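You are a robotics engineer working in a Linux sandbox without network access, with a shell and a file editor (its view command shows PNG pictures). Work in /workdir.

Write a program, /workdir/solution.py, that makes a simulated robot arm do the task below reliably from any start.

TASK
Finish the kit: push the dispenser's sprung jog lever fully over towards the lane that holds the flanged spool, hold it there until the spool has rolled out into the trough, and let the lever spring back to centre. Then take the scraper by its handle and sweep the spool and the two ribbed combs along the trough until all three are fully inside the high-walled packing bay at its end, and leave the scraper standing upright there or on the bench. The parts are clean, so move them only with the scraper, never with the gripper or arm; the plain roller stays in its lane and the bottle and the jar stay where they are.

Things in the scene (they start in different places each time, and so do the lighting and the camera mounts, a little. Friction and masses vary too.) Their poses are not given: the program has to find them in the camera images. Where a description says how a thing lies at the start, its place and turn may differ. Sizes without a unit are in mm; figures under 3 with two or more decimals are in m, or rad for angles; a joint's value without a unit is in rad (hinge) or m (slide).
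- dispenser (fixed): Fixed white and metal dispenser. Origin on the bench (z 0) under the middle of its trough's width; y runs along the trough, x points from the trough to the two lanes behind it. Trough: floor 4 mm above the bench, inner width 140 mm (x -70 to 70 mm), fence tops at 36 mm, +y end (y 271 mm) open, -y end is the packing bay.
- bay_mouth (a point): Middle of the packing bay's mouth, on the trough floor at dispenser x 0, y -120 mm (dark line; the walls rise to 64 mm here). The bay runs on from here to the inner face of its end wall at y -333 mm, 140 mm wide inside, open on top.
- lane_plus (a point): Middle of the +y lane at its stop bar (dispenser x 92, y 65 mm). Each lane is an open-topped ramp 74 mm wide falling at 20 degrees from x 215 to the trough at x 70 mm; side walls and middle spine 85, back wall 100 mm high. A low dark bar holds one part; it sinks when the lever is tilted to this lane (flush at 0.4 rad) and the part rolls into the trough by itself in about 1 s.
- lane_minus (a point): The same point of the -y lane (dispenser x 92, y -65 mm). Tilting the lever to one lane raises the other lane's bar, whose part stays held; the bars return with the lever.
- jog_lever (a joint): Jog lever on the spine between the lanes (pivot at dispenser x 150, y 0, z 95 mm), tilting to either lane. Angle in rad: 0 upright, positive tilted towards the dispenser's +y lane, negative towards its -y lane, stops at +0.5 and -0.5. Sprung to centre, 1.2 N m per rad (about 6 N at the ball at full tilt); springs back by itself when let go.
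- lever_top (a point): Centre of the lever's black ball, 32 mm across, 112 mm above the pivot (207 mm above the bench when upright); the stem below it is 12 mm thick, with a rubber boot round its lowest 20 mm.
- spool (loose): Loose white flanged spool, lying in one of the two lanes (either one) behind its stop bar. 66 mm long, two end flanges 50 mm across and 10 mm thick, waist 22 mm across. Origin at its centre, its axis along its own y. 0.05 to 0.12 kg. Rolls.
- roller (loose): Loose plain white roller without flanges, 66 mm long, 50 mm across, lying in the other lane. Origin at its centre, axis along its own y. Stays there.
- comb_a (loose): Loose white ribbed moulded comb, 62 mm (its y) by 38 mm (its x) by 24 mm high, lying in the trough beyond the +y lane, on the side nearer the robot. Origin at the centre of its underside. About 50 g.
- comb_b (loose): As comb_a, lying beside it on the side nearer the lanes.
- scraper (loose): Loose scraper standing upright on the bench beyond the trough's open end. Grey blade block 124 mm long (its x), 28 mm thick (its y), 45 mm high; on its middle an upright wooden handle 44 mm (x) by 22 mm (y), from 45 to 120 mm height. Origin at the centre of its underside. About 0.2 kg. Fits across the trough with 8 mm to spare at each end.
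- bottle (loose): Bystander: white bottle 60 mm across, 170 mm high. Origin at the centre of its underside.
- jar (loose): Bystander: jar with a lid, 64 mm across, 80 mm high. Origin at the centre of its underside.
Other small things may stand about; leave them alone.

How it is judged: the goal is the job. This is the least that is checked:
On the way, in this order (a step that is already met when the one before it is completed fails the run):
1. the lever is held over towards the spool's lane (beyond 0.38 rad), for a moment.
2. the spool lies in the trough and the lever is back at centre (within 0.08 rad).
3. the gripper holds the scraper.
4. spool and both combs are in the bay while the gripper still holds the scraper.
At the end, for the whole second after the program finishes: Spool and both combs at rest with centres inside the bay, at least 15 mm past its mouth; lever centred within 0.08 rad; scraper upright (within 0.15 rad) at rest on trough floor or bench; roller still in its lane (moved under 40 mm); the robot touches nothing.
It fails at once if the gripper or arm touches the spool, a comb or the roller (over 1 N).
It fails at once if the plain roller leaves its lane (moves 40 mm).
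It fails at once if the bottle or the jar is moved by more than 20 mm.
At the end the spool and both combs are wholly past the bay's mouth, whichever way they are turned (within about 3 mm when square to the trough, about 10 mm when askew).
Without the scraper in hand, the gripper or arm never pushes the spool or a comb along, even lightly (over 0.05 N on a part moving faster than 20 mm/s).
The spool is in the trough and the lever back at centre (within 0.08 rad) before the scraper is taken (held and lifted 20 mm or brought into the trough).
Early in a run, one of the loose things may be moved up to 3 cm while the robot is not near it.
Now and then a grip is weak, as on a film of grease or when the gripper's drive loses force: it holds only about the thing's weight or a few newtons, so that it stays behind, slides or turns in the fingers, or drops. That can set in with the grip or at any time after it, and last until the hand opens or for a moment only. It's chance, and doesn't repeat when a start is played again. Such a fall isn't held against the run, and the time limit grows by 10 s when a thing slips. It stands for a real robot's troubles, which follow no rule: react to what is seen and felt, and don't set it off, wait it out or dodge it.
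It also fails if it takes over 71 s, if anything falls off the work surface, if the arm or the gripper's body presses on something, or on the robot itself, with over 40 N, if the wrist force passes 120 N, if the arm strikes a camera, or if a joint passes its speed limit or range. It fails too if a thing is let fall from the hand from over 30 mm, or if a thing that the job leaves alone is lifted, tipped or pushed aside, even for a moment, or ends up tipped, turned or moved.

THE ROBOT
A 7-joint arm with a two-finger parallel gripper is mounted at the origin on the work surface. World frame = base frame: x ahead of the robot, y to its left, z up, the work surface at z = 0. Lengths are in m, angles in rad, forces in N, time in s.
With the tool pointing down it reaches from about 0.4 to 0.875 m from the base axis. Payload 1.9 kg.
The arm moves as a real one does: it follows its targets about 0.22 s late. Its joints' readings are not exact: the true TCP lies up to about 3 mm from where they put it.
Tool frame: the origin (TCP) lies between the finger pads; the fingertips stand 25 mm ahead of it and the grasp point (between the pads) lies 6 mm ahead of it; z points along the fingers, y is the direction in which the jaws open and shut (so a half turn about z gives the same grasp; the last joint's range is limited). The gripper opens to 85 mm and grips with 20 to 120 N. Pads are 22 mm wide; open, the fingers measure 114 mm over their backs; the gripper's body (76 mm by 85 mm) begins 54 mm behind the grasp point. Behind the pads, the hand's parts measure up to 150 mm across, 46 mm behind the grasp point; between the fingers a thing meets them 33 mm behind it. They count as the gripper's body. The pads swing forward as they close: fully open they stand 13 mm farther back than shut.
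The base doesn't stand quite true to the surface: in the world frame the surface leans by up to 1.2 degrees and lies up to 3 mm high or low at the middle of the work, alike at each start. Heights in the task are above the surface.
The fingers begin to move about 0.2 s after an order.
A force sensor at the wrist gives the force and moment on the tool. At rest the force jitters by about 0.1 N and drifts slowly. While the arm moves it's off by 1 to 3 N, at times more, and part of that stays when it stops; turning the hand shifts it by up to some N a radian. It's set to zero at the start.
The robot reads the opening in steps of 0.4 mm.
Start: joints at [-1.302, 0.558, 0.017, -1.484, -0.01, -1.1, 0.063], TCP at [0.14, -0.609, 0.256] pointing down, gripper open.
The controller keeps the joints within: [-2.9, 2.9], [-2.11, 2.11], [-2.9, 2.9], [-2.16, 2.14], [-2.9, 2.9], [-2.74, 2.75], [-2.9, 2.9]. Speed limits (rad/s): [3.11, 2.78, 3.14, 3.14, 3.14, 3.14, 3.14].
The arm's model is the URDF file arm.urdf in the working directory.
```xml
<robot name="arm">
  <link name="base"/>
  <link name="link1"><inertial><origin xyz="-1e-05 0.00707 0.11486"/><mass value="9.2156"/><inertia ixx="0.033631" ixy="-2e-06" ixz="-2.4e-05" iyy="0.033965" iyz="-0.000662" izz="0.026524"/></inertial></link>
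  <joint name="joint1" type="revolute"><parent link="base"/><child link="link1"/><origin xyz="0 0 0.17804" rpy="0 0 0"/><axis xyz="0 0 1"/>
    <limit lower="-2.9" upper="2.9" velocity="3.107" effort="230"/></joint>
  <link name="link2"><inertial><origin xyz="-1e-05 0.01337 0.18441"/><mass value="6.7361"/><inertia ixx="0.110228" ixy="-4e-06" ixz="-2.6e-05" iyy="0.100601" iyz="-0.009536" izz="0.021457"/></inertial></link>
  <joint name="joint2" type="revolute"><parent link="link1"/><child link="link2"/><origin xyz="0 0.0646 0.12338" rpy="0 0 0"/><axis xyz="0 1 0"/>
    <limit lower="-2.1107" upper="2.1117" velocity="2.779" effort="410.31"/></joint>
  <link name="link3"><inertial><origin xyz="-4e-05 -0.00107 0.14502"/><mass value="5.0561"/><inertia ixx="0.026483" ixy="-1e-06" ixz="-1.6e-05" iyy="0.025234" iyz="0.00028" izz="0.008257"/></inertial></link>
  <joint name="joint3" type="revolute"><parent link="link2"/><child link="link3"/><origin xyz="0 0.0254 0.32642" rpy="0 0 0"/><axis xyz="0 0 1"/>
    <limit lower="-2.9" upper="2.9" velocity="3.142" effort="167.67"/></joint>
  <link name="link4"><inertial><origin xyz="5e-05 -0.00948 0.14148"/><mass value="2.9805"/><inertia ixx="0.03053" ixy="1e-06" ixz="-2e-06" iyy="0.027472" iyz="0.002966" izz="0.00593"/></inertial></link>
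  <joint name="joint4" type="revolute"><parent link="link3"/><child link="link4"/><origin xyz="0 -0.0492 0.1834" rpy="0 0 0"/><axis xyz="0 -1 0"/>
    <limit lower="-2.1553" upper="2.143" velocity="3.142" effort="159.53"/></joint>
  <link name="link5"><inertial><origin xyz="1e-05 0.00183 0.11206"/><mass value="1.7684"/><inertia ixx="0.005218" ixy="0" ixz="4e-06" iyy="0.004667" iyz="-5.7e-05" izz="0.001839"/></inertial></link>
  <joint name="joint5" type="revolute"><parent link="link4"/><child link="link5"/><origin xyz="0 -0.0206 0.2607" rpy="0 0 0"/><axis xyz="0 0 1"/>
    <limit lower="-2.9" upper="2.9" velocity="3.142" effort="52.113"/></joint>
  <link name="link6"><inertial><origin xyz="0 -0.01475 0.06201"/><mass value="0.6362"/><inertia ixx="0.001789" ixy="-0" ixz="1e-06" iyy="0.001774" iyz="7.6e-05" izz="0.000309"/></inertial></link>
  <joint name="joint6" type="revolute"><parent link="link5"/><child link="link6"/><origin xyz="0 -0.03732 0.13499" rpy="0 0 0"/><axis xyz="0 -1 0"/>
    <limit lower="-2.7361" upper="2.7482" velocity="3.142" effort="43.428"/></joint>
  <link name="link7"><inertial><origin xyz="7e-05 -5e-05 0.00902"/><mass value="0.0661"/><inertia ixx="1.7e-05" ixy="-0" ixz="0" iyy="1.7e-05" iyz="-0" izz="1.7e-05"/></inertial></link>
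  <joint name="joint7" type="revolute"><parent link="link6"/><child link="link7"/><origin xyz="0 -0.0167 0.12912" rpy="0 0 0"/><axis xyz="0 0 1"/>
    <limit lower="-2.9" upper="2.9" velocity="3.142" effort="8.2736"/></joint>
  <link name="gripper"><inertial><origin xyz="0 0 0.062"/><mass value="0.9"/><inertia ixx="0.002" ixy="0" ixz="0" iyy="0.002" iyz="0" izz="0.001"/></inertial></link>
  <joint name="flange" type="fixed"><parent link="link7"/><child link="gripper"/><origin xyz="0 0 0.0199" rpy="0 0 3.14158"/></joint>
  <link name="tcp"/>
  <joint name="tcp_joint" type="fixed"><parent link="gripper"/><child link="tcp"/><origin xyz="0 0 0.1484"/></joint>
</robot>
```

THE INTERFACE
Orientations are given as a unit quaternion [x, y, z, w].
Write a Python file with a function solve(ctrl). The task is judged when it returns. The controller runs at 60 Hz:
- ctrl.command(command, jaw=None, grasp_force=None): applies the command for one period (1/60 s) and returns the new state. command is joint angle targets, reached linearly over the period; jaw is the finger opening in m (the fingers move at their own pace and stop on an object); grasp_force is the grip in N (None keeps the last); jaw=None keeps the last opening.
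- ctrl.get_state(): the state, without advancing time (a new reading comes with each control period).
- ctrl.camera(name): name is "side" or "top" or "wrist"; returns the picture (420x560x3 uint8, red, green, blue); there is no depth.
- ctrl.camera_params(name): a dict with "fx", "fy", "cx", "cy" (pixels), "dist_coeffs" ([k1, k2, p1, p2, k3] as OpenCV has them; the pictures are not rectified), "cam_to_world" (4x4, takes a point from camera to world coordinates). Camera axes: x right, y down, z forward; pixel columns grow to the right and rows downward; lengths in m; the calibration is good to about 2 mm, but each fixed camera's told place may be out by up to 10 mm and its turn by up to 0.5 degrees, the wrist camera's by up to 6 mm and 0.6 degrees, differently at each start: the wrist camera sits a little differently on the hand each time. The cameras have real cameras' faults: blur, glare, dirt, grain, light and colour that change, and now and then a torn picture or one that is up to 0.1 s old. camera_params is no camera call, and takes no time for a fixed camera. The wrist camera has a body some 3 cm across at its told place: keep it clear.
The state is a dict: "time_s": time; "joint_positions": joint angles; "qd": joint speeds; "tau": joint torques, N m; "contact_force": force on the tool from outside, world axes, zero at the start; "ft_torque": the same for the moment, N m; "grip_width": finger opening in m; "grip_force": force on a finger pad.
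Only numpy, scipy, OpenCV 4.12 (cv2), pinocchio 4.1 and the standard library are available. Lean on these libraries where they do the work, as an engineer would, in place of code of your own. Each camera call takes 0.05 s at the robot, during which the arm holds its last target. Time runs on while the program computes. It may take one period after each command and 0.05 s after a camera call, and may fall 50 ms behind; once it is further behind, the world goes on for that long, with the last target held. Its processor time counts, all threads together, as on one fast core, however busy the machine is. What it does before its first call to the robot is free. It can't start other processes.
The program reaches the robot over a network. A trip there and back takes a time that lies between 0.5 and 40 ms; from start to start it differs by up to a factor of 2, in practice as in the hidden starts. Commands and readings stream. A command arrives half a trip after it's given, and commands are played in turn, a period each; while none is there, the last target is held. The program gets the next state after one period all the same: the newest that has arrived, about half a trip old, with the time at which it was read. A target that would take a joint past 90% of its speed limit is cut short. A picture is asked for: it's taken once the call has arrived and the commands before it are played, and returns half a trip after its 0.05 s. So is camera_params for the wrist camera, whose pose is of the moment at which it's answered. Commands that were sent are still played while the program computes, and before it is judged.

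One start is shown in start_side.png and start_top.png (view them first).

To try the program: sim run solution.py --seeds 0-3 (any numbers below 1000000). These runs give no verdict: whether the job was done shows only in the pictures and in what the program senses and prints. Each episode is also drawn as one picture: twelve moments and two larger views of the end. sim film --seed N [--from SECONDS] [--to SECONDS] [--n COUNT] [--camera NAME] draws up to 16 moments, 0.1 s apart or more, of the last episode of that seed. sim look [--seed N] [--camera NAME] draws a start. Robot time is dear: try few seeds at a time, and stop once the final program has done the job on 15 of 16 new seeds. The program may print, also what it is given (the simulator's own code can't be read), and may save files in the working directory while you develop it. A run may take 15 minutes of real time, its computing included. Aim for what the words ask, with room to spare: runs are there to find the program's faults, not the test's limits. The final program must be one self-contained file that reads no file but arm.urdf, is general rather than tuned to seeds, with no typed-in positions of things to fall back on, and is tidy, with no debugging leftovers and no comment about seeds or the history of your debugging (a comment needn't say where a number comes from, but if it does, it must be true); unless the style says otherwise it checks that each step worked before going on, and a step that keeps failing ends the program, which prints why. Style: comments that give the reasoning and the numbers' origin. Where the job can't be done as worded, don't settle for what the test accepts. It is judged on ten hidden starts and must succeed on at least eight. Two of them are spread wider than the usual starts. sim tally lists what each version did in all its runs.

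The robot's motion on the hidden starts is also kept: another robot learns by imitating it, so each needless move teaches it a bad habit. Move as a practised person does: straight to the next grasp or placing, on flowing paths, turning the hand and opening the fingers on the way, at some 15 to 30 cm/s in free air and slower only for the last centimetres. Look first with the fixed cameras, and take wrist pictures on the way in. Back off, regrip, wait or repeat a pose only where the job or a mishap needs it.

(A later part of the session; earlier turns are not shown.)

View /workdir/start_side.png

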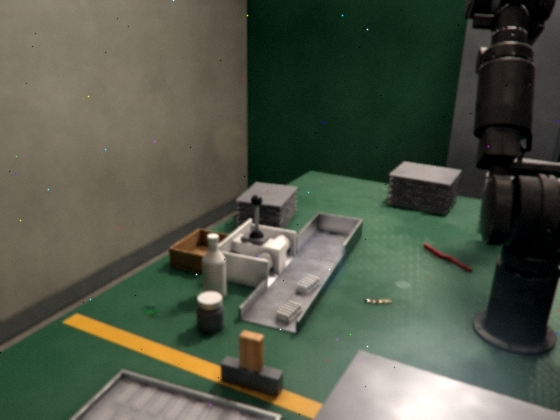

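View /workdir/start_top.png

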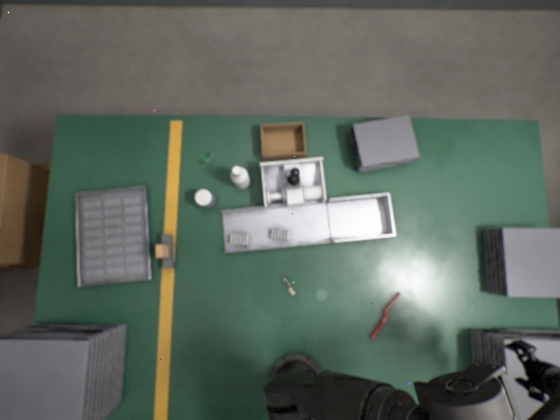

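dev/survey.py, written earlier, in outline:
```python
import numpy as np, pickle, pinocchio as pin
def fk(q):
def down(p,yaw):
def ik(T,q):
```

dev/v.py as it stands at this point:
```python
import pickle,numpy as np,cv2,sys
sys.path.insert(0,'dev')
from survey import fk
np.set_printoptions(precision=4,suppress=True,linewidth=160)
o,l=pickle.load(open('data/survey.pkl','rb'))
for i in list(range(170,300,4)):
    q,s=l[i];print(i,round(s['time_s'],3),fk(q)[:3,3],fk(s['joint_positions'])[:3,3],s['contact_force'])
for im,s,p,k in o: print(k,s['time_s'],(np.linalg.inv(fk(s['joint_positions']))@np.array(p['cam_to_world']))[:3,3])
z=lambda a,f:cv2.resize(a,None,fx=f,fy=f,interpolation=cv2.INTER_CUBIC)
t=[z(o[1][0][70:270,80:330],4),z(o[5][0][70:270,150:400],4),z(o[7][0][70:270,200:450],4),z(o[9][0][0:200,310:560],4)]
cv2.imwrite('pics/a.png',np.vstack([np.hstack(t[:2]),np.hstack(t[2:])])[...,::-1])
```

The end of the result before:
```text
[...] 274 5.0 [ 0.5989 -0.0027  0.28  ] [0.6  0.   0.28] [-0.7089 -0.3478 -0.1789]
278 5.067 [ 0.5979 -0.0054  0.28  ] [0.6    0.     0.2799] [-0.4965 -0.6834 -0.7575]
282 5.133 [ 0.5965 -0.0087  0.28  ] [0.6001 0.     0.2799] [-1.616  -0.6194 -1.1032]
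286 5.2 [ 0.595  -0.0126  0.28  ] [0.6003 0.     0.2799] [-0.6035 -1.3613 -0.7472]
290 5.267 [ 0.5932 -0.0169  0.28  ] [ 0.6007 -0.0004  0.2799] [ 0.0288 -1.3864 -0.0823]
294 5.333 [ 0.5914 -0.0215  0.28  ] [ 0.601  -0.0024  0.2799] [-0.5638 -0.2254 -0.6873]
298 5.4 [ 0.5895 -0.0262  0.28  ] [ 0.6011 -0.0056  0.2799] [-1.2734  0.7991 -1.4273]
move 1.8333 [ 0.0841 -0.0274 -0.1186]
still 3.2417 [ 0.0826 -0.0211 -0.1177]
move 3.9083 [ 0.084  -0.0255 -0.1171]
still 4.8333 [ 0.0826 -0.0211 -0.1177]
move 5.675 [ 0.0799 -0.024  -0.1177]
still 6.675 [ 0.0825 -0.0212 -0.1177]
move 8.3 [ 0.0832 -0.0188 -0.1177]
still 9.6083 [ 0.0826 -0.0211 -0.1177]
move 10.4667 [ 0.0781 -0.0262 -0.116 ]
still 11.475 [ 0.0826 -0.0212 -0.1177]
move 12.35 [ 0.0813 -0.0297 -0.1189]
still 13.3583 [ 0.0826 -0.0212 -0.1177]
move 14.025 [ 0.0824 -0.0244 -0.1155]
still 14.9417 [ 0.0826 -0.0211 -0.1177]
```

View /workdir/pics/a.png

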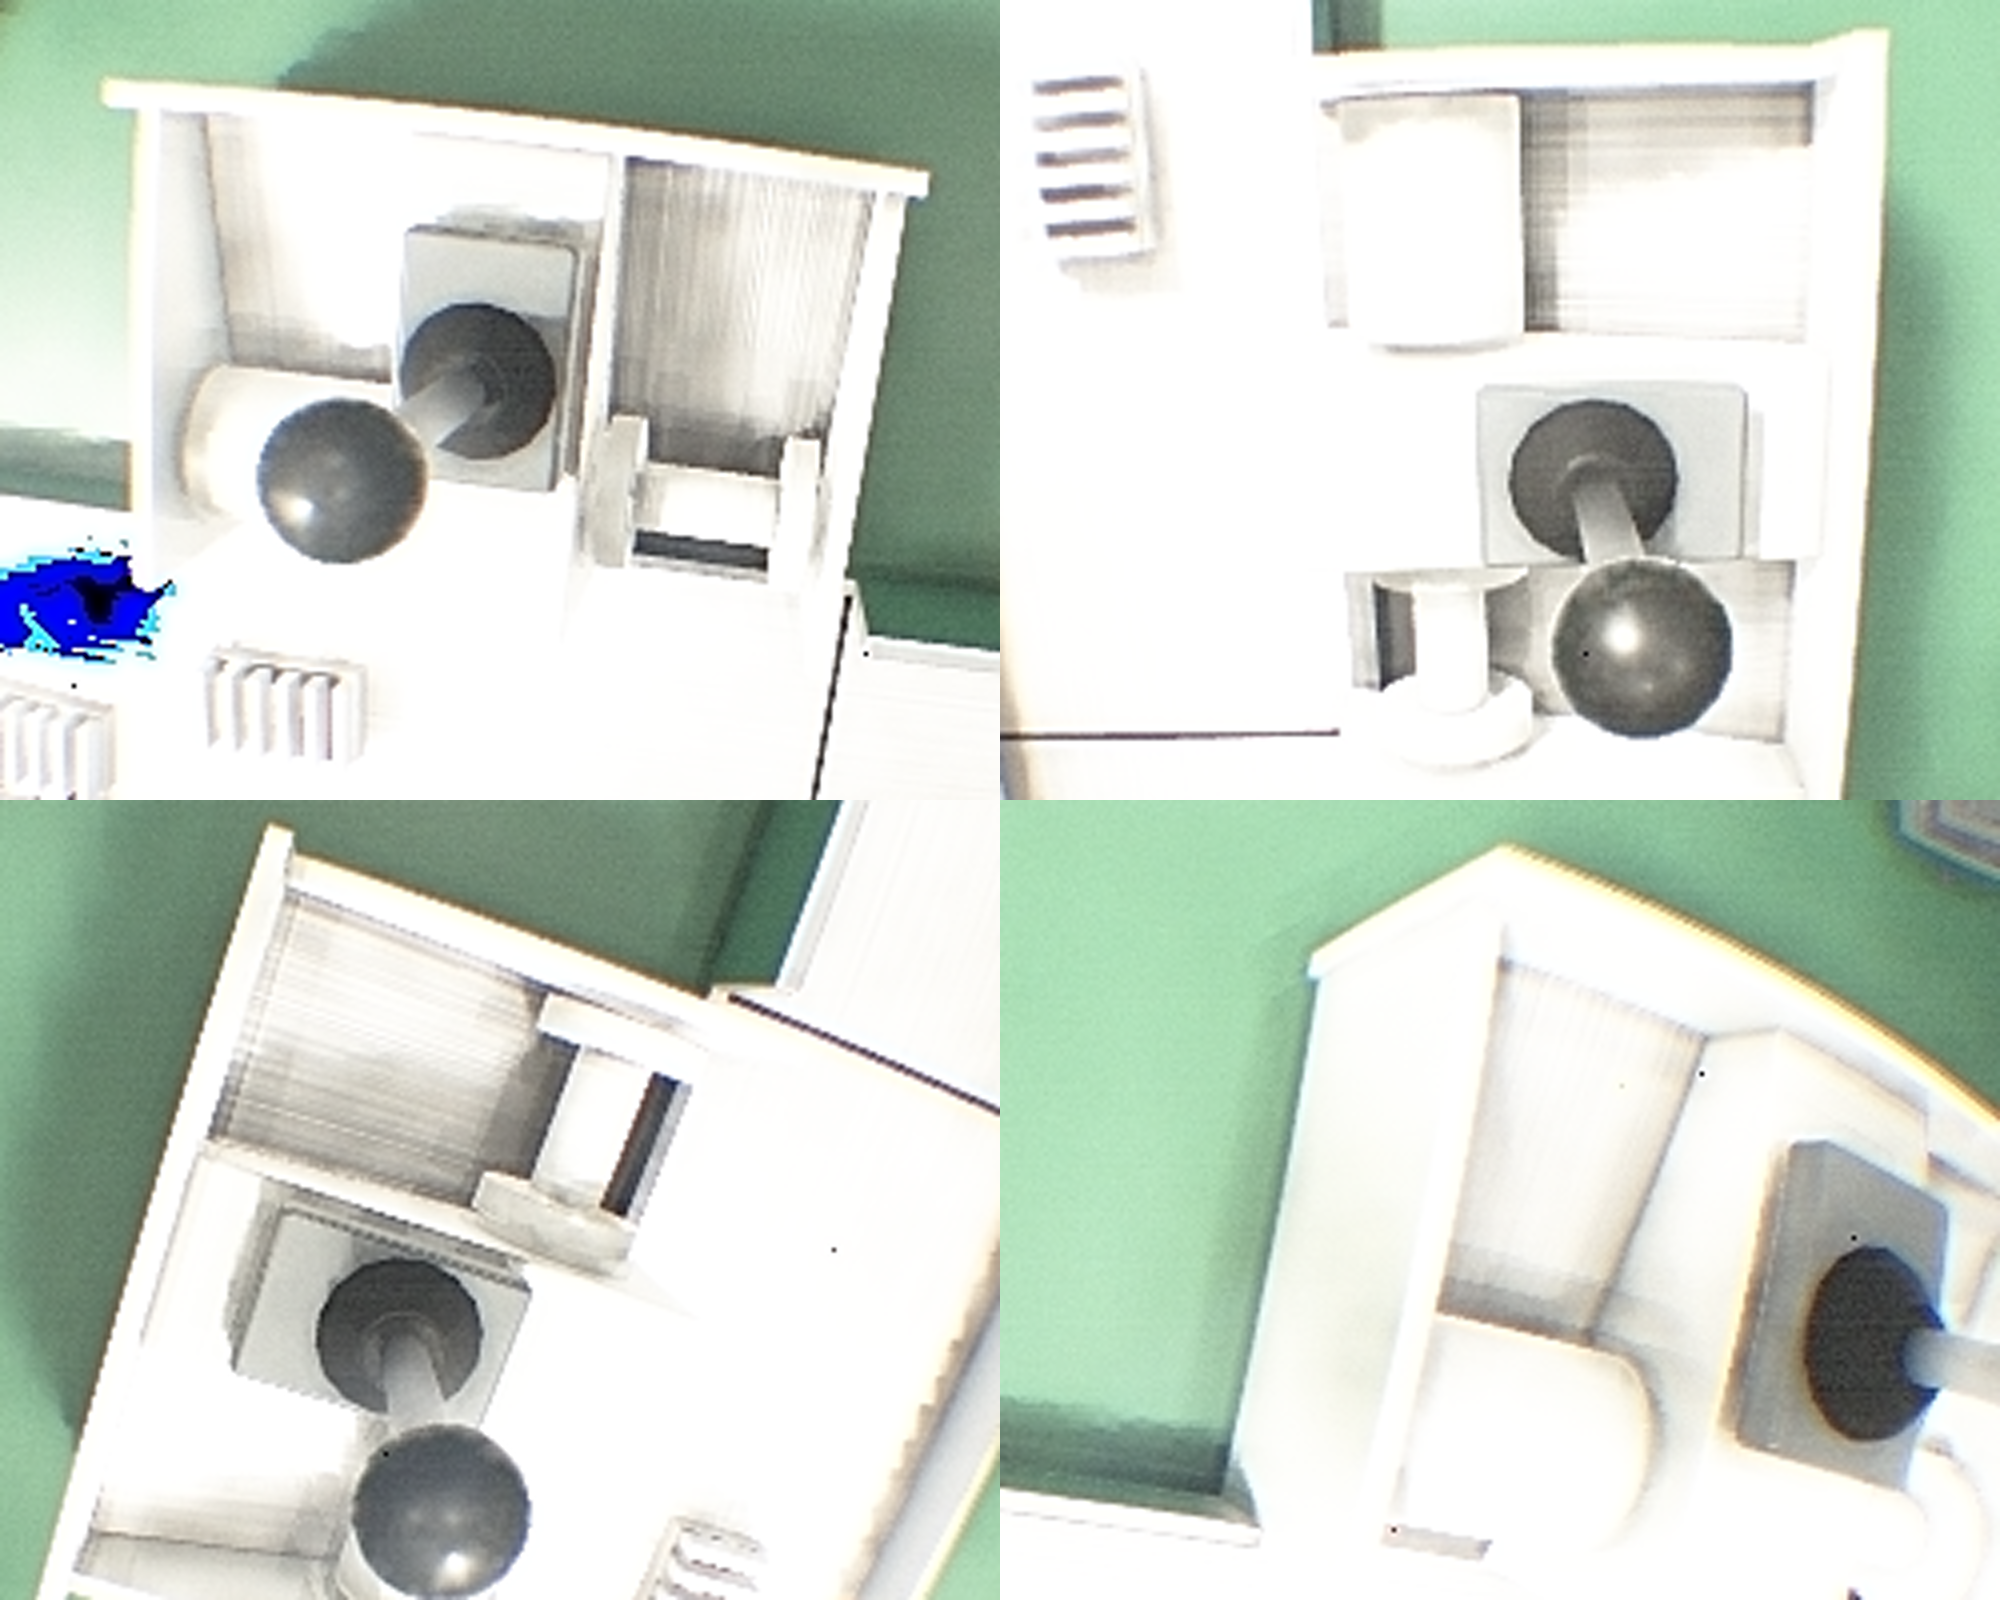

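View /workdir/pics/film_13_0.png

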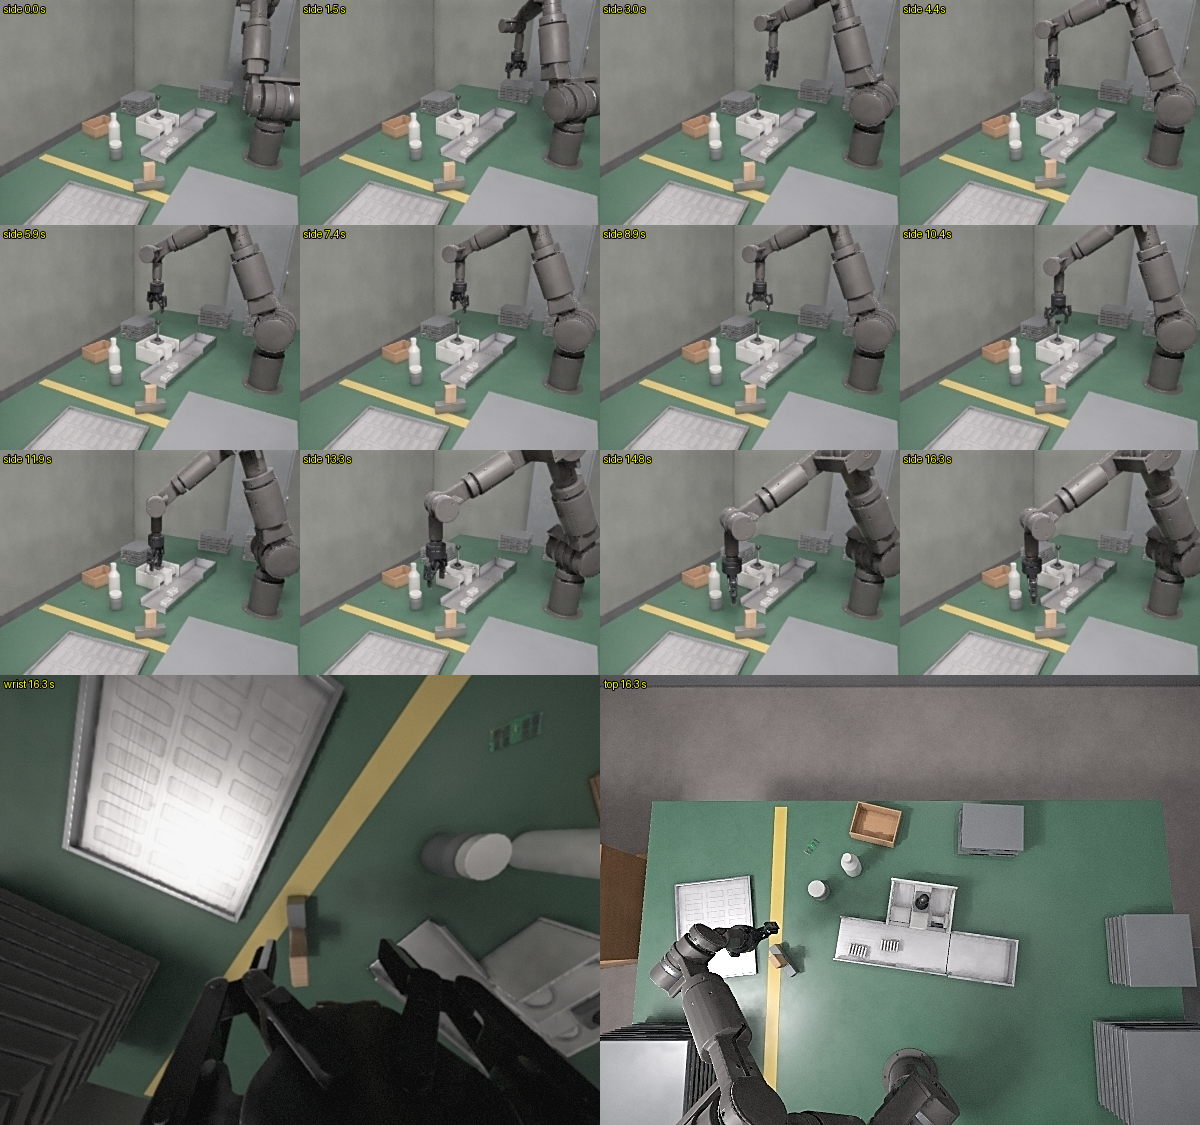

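```bash
cd /workdir; cat > dev/p1.py <<'E'
import cv2
import numpy as np
import pinocchio as pin

cv2.setNumThreads(1)  # Processor time of all threads is charged, so more threads gain nothing.
MM = 1e-3
DT = 1 / 60


class Failure(Exception):
    """A step could not be done; the message says why."""


# ---------------------------------------------------------------- geometry

def frame(x=0.0, y=0.0, z=0.0, yaw=0.0):
    c, s = np.cos(yaw), np.sin(yaw)
    return np.array([[c, -s, 0, x], [s, c, 0, y], [0, 0, 1, z], [0, 0, 0, 1.0]])


def nudge(v):
    """Transform from a shift v[:3] and a rotation vector v[3:]."""
    T = np.eye(4)
    T[:3, :3], T[:3, 3] = pin.exp3(np.asarray(v[3:6], float)), v[:3]
    return T


def offset(T):
    """Inverse of nudge."""
    return np.concatenate([T[:3, 3], pin.log3(T[:3, :3])])


def apply(T, points):
    return np.asarray(points) @ T[:3, :3].T + T[:3, 3]


def yaw_of(T):
    return np.arctan2(T[1, 0], T[0, 0])


def unit(v):
    return v / (np.linalg.norm(v, axis=-1, keepdims=True) + 1e-12)


def grid(*axes):
    return np.stack(np.meshgrid(*axes, indexing="ij"), -1).reshape(-1, len(axes))


def around(centre, reach, step):
    n = int(round(reach / step))
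    return centre + step * np.arange(-n, n + 1)


inv = np.linalg.inv


class Shape:
    """A thing made of boxes, rods, balls and painted lines (given in mm), seen as short edges.

    box: (x0, x1, y0, y1, z0, z1); rod: (end, end, radius); ball: (centre, radius).
    """

    def __init__(self, step, boxes=(), rods=(), balls=(), lines=()):
        self.step = step * MM
        self.boxes = np.reshape(boxes, (-1, 3, 2)) * MM
        self.rods = [(np.array(a) * MM, np.array(b) * MM, r * MM) for a, b, r in rods]
        self.balls = [(np.array(c) * MM, r * MM) for c, r in balls]
        pieces = [self._line(np.array(a) * MM, np.array(b) * MM) for a, b in lines]
        for box in self.boxes:
            for axis in range(3):
                across = [k for k in range(3) if k != axis]
                probes = np.zeros((4, 3))
                probes[:, across] = grid([-1, 1], [-1, 1]) * 0.2 * MM
                for corner in grid(*box[across]):
                    ends = box.T.copy()
                    ends[:, across] = corner
                    piece = self._line(*ends)
                    # Where boxes meet flush, 2 or 4 of the quadrants are solid: no edge shows.
                    p = (piece[:, None, :3] + probes)[:, :, None]
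                    solid = ((p > self.boxes[..., 0]) & (p < self.boxes[..., 1])).all(3).any(2)
                    pieces.append(piece[solid.sum(1) % 2 == 1])
        self.straight = np.vstack(pieces + [np.zeros((0, 6))])

    def _line(self, a, b):
        n = max(1, round(np.linalg.norm(b - a) / self.step))
        middles = a + np.outer((np.arange(n) + 0.5) / n, b - a)
        return np.hstack([middles, np.tile((b - a) / n, (n, 1))])

    @staticmethod
    def _ring(centre, axis, radius, n=14):
        u = unit(np.cross(axis, [0.8, 0.36, 0.48]))
        v = np.cross(axis, u)
        angle = np.arange(n)[:, None] * 2 * np.pi / n
        c, s = radius * np.cos(angle), radius * np.sin(angle)
        return np.hstack([centre + c * u + s * v, (c * v - s * u) * np.pi / n])

    def hides(self, points, eye):
        """Which of the points this shape hides from the eye (all in its own frame)."""
        ray = unit(eye - points) + 1e-9
        skin = 0.3 * MM  # Keeps a surface from hiding the points that lie on it.
        t0 = (self.boxes[..., 0] + skin - points[:, None]) / ray[:, None]
        t1 = (self.boxes[..., 1] - skin - points[:, None]) / ray[:, None]
        enter, leave = np.minimum(t0, t1).max(2), np.maximum(t0, t1).min(2)
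        hidden = (leave > np.maximum(enter, 0)).any(1)
        for centre, radius in self.balls:
            t = np.maximum(((centre - points) * ray).sum(1, keepdims=True), 0)
            hidden |= np.linalg.norm(points + t * ray - centre, axis=1) < radius - skin
        for a, b, radius in self.rods:
            axis = unit(b - a)
            height, climb = (points - a) @ axis, ray @ axis
            p, d = points - a - np.outer(height, axis), ray - np.outer(climb, axis)
            ends = np.sort([(skin - height) / climb, ((b - a) @ axis - skin - height) / climb], 0)
            t = np.clip(-(p * d).sum(1) / (d * d).sum(1), np.maximum(ends[0], 0), ends[1])
            hidden |= (ends[1] > 0) & (np.linalg.norm(p + t[:, None] * d, axis=1) < radius - skin)
        return hidden

    def edges(self, eye=None):
        """Middles and spans of the edge pieces that the eye sees."""
        pieces = [self.straight]
        for centre, radius in self.balls:
            pieces.append(self._ring(centre, unit(eye - centre), radius))
        for a, b, radius in self.rods:
            side = radius * unit(np.cross(b - a, eye - a))
            pieces += [self._ring(a, unit(b - a), radius), self._ring(b, unit(b - a), radius),
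                       self._line(a + side, b + side), self._line(a - side, b - side)]
        pieces = np.vstack(pieces)
        pieces = pieces[~self.hides(pieces[:, :3], eye)]
        return pieces[:, :3], pieces[:, 3:]
E
cat > dev/cal.py <<'E'
import sys,pickle; sys.path.insert(0,'dev')
from p1 import *
from survey import fk
from scipy.optimize import least_squares
np.set_printoptions(precision=1,suppress=True,linewidth=160)
o,l=pickle.load(open('data/survey.pkl','rb'))
p=o[0][2];K=np.array([[p['fx'],0,p['cx']],[0,p['fy'],p['cy']],[0,0,1]]);dc=np.array(p['dist_coeffs'])
def proj(T,P): return cv2.projectPoints(apply(T,P).reshape(-1,3),np.zeros(3),np.zeros(3),K,dc)[0].reshape(-1,2)
# hand-read points
org={1:(80,70,0,0),5:(150,70,1000,0),7:(200,70,0,800),9:(310,0,1000,800)}
def px(i,u,v): a=org[i];return np.array([a[0]+(u-a[2]+.5)/4-.5,a[1]+(v-a[3]+.5)/4-.5])
obs=[('ball',1,342,481),('ball',5,1643,648),('ball',7,443,1513),('bw+',1,104,77),('bw+',5,1889,30),('bw+',9,1503,845),('bw-',1,930,172),('bw-',7,268,822),
('boot',1,478,380),('boot',5,1594,480),('boot',7,400,1337),('pl++',1,408,227),('pl++',5,1747,385),('pl++',7,230,1368),('pl+-',1,580,246),('pl+-',7,288,1208),('pl--',1,556,490),('pl--',7,530,1288),('pl--',5,1482,565),('line',1,848,597),('line',5,1338,732),('line',7,728,994)]
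names=sorted({x[0] for x in obs});X={}
for n in names:
    f=lambda P:np.concatenate([proj(inv(np.array(o[i][2]['cam_to_world'])),P)[0]-px(i,u,v) for m,i,u,v in obs if m==n])
    r=least_squares(f,[.6,0,.1]);X[n]=r.x;print(n,r.x*1e3,r.fun)
d=X['bw+']-X['bw-'];yaw=np.arctan2(-d[0],d[1]);D=frame(*X['ball'],yaw)@frame(-.15,0,-.207);print(D[:3,3]*1e3,yaw)
for n in names: print(n,apply(inv(D),X[n])*1e3)
S=Shape(8,boxes=[(-74,74,-337,271,0,4),(-74,-70,-120,271,0,36),(70,74,110,271,0,36),(-74,-70,-337,-120,0,64),(70,74,-337,-120,0,64),(-74,74,-337,-333,0,64),(70,215,102,110,0,85),(70,215,-110,-102,0,85),(70,215,-28,28,0,85),(215,223,-110,110,0,100),(115,185,-24,24,85,95)],balls=[((150,0,207),16)],lines=[((-70,-120,4),(70,-120,4))])
PAD=Shape(3,boxes=[(-11,11,42.6,49,-25,12),(-11,11,-49,-42.6,-25,12)])
t=[]
for i in (1,3,7,9):
    im=cv2.resize(o[i][0],None,fx=2,fy=2,interpolation=cv2.INTER_CUBIC);C=np.array(o[i][2]['cam_to_world'])
    for sh,T in((S,inv(C)@D),(PAD,inv(C)@fk(o[i][1]['joint_positions']))):
        for u in proj(T,sh.edges(inv(T)[:3,3])[0]): cv2.circle(im,tuple(np.clip(u*2+1,-1e4,1e4).astype(int)),1,(255,0,0),-1)
    t.append(im)
cv2.imwrite('pics/a.png',np.vstack([np.hstack(t[:2]),np.hstack(t[2:])])[...,::-1])
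E
python dev/cal.py
```

View /workdir/pics/a.png

```text
ball [579.7 -44.8 214.9] [-3.2 -1.2 -2.1  1.2 -0.6 -2.4]
boot [579.1 -43.  109.9] [-2.  -0.6 -0.5  0.3  0.4 -1.7]
bw+ [664.5  56.7 102.1] [ 1.7 -0.2 -2.9 -1.7  1.2 -2.3]
bw- [ 631.6 -159.8  111.1] [-2.1 -0.5  0.7 -1.8]
line [ 480.7 -145.9   10.7] [-0.9 -0.3  2.6 -1.5  3.1 -0.8]
pl++ [619.9 -26.1 106.7] [-2.  -1.  -0.8  0.5  0.5 -1.5]
pl+- [612.7 -72.2 114. ] [-2.3  0.4  0.1 -2.3]
pl-- [548.1 -61.1 107.2] [-2.4 -0.6  1.2 -2.   0.2  0. ]
[431.4 -22.3   7.9] -0.15116779475968467
ball [150.   0. 207.]
boot [149.1   1.7 102. ]
bw+ [218.6 113.2  94.2]
bw- [ 218.6 -105.8  103.2]
line [  67.4 -114.8    2.8]
pl++ [186.9  24.6  98.7]
pl+- [186.8 -22.1 106.1]
pl-- [121.2 -20.9  99.3]
```

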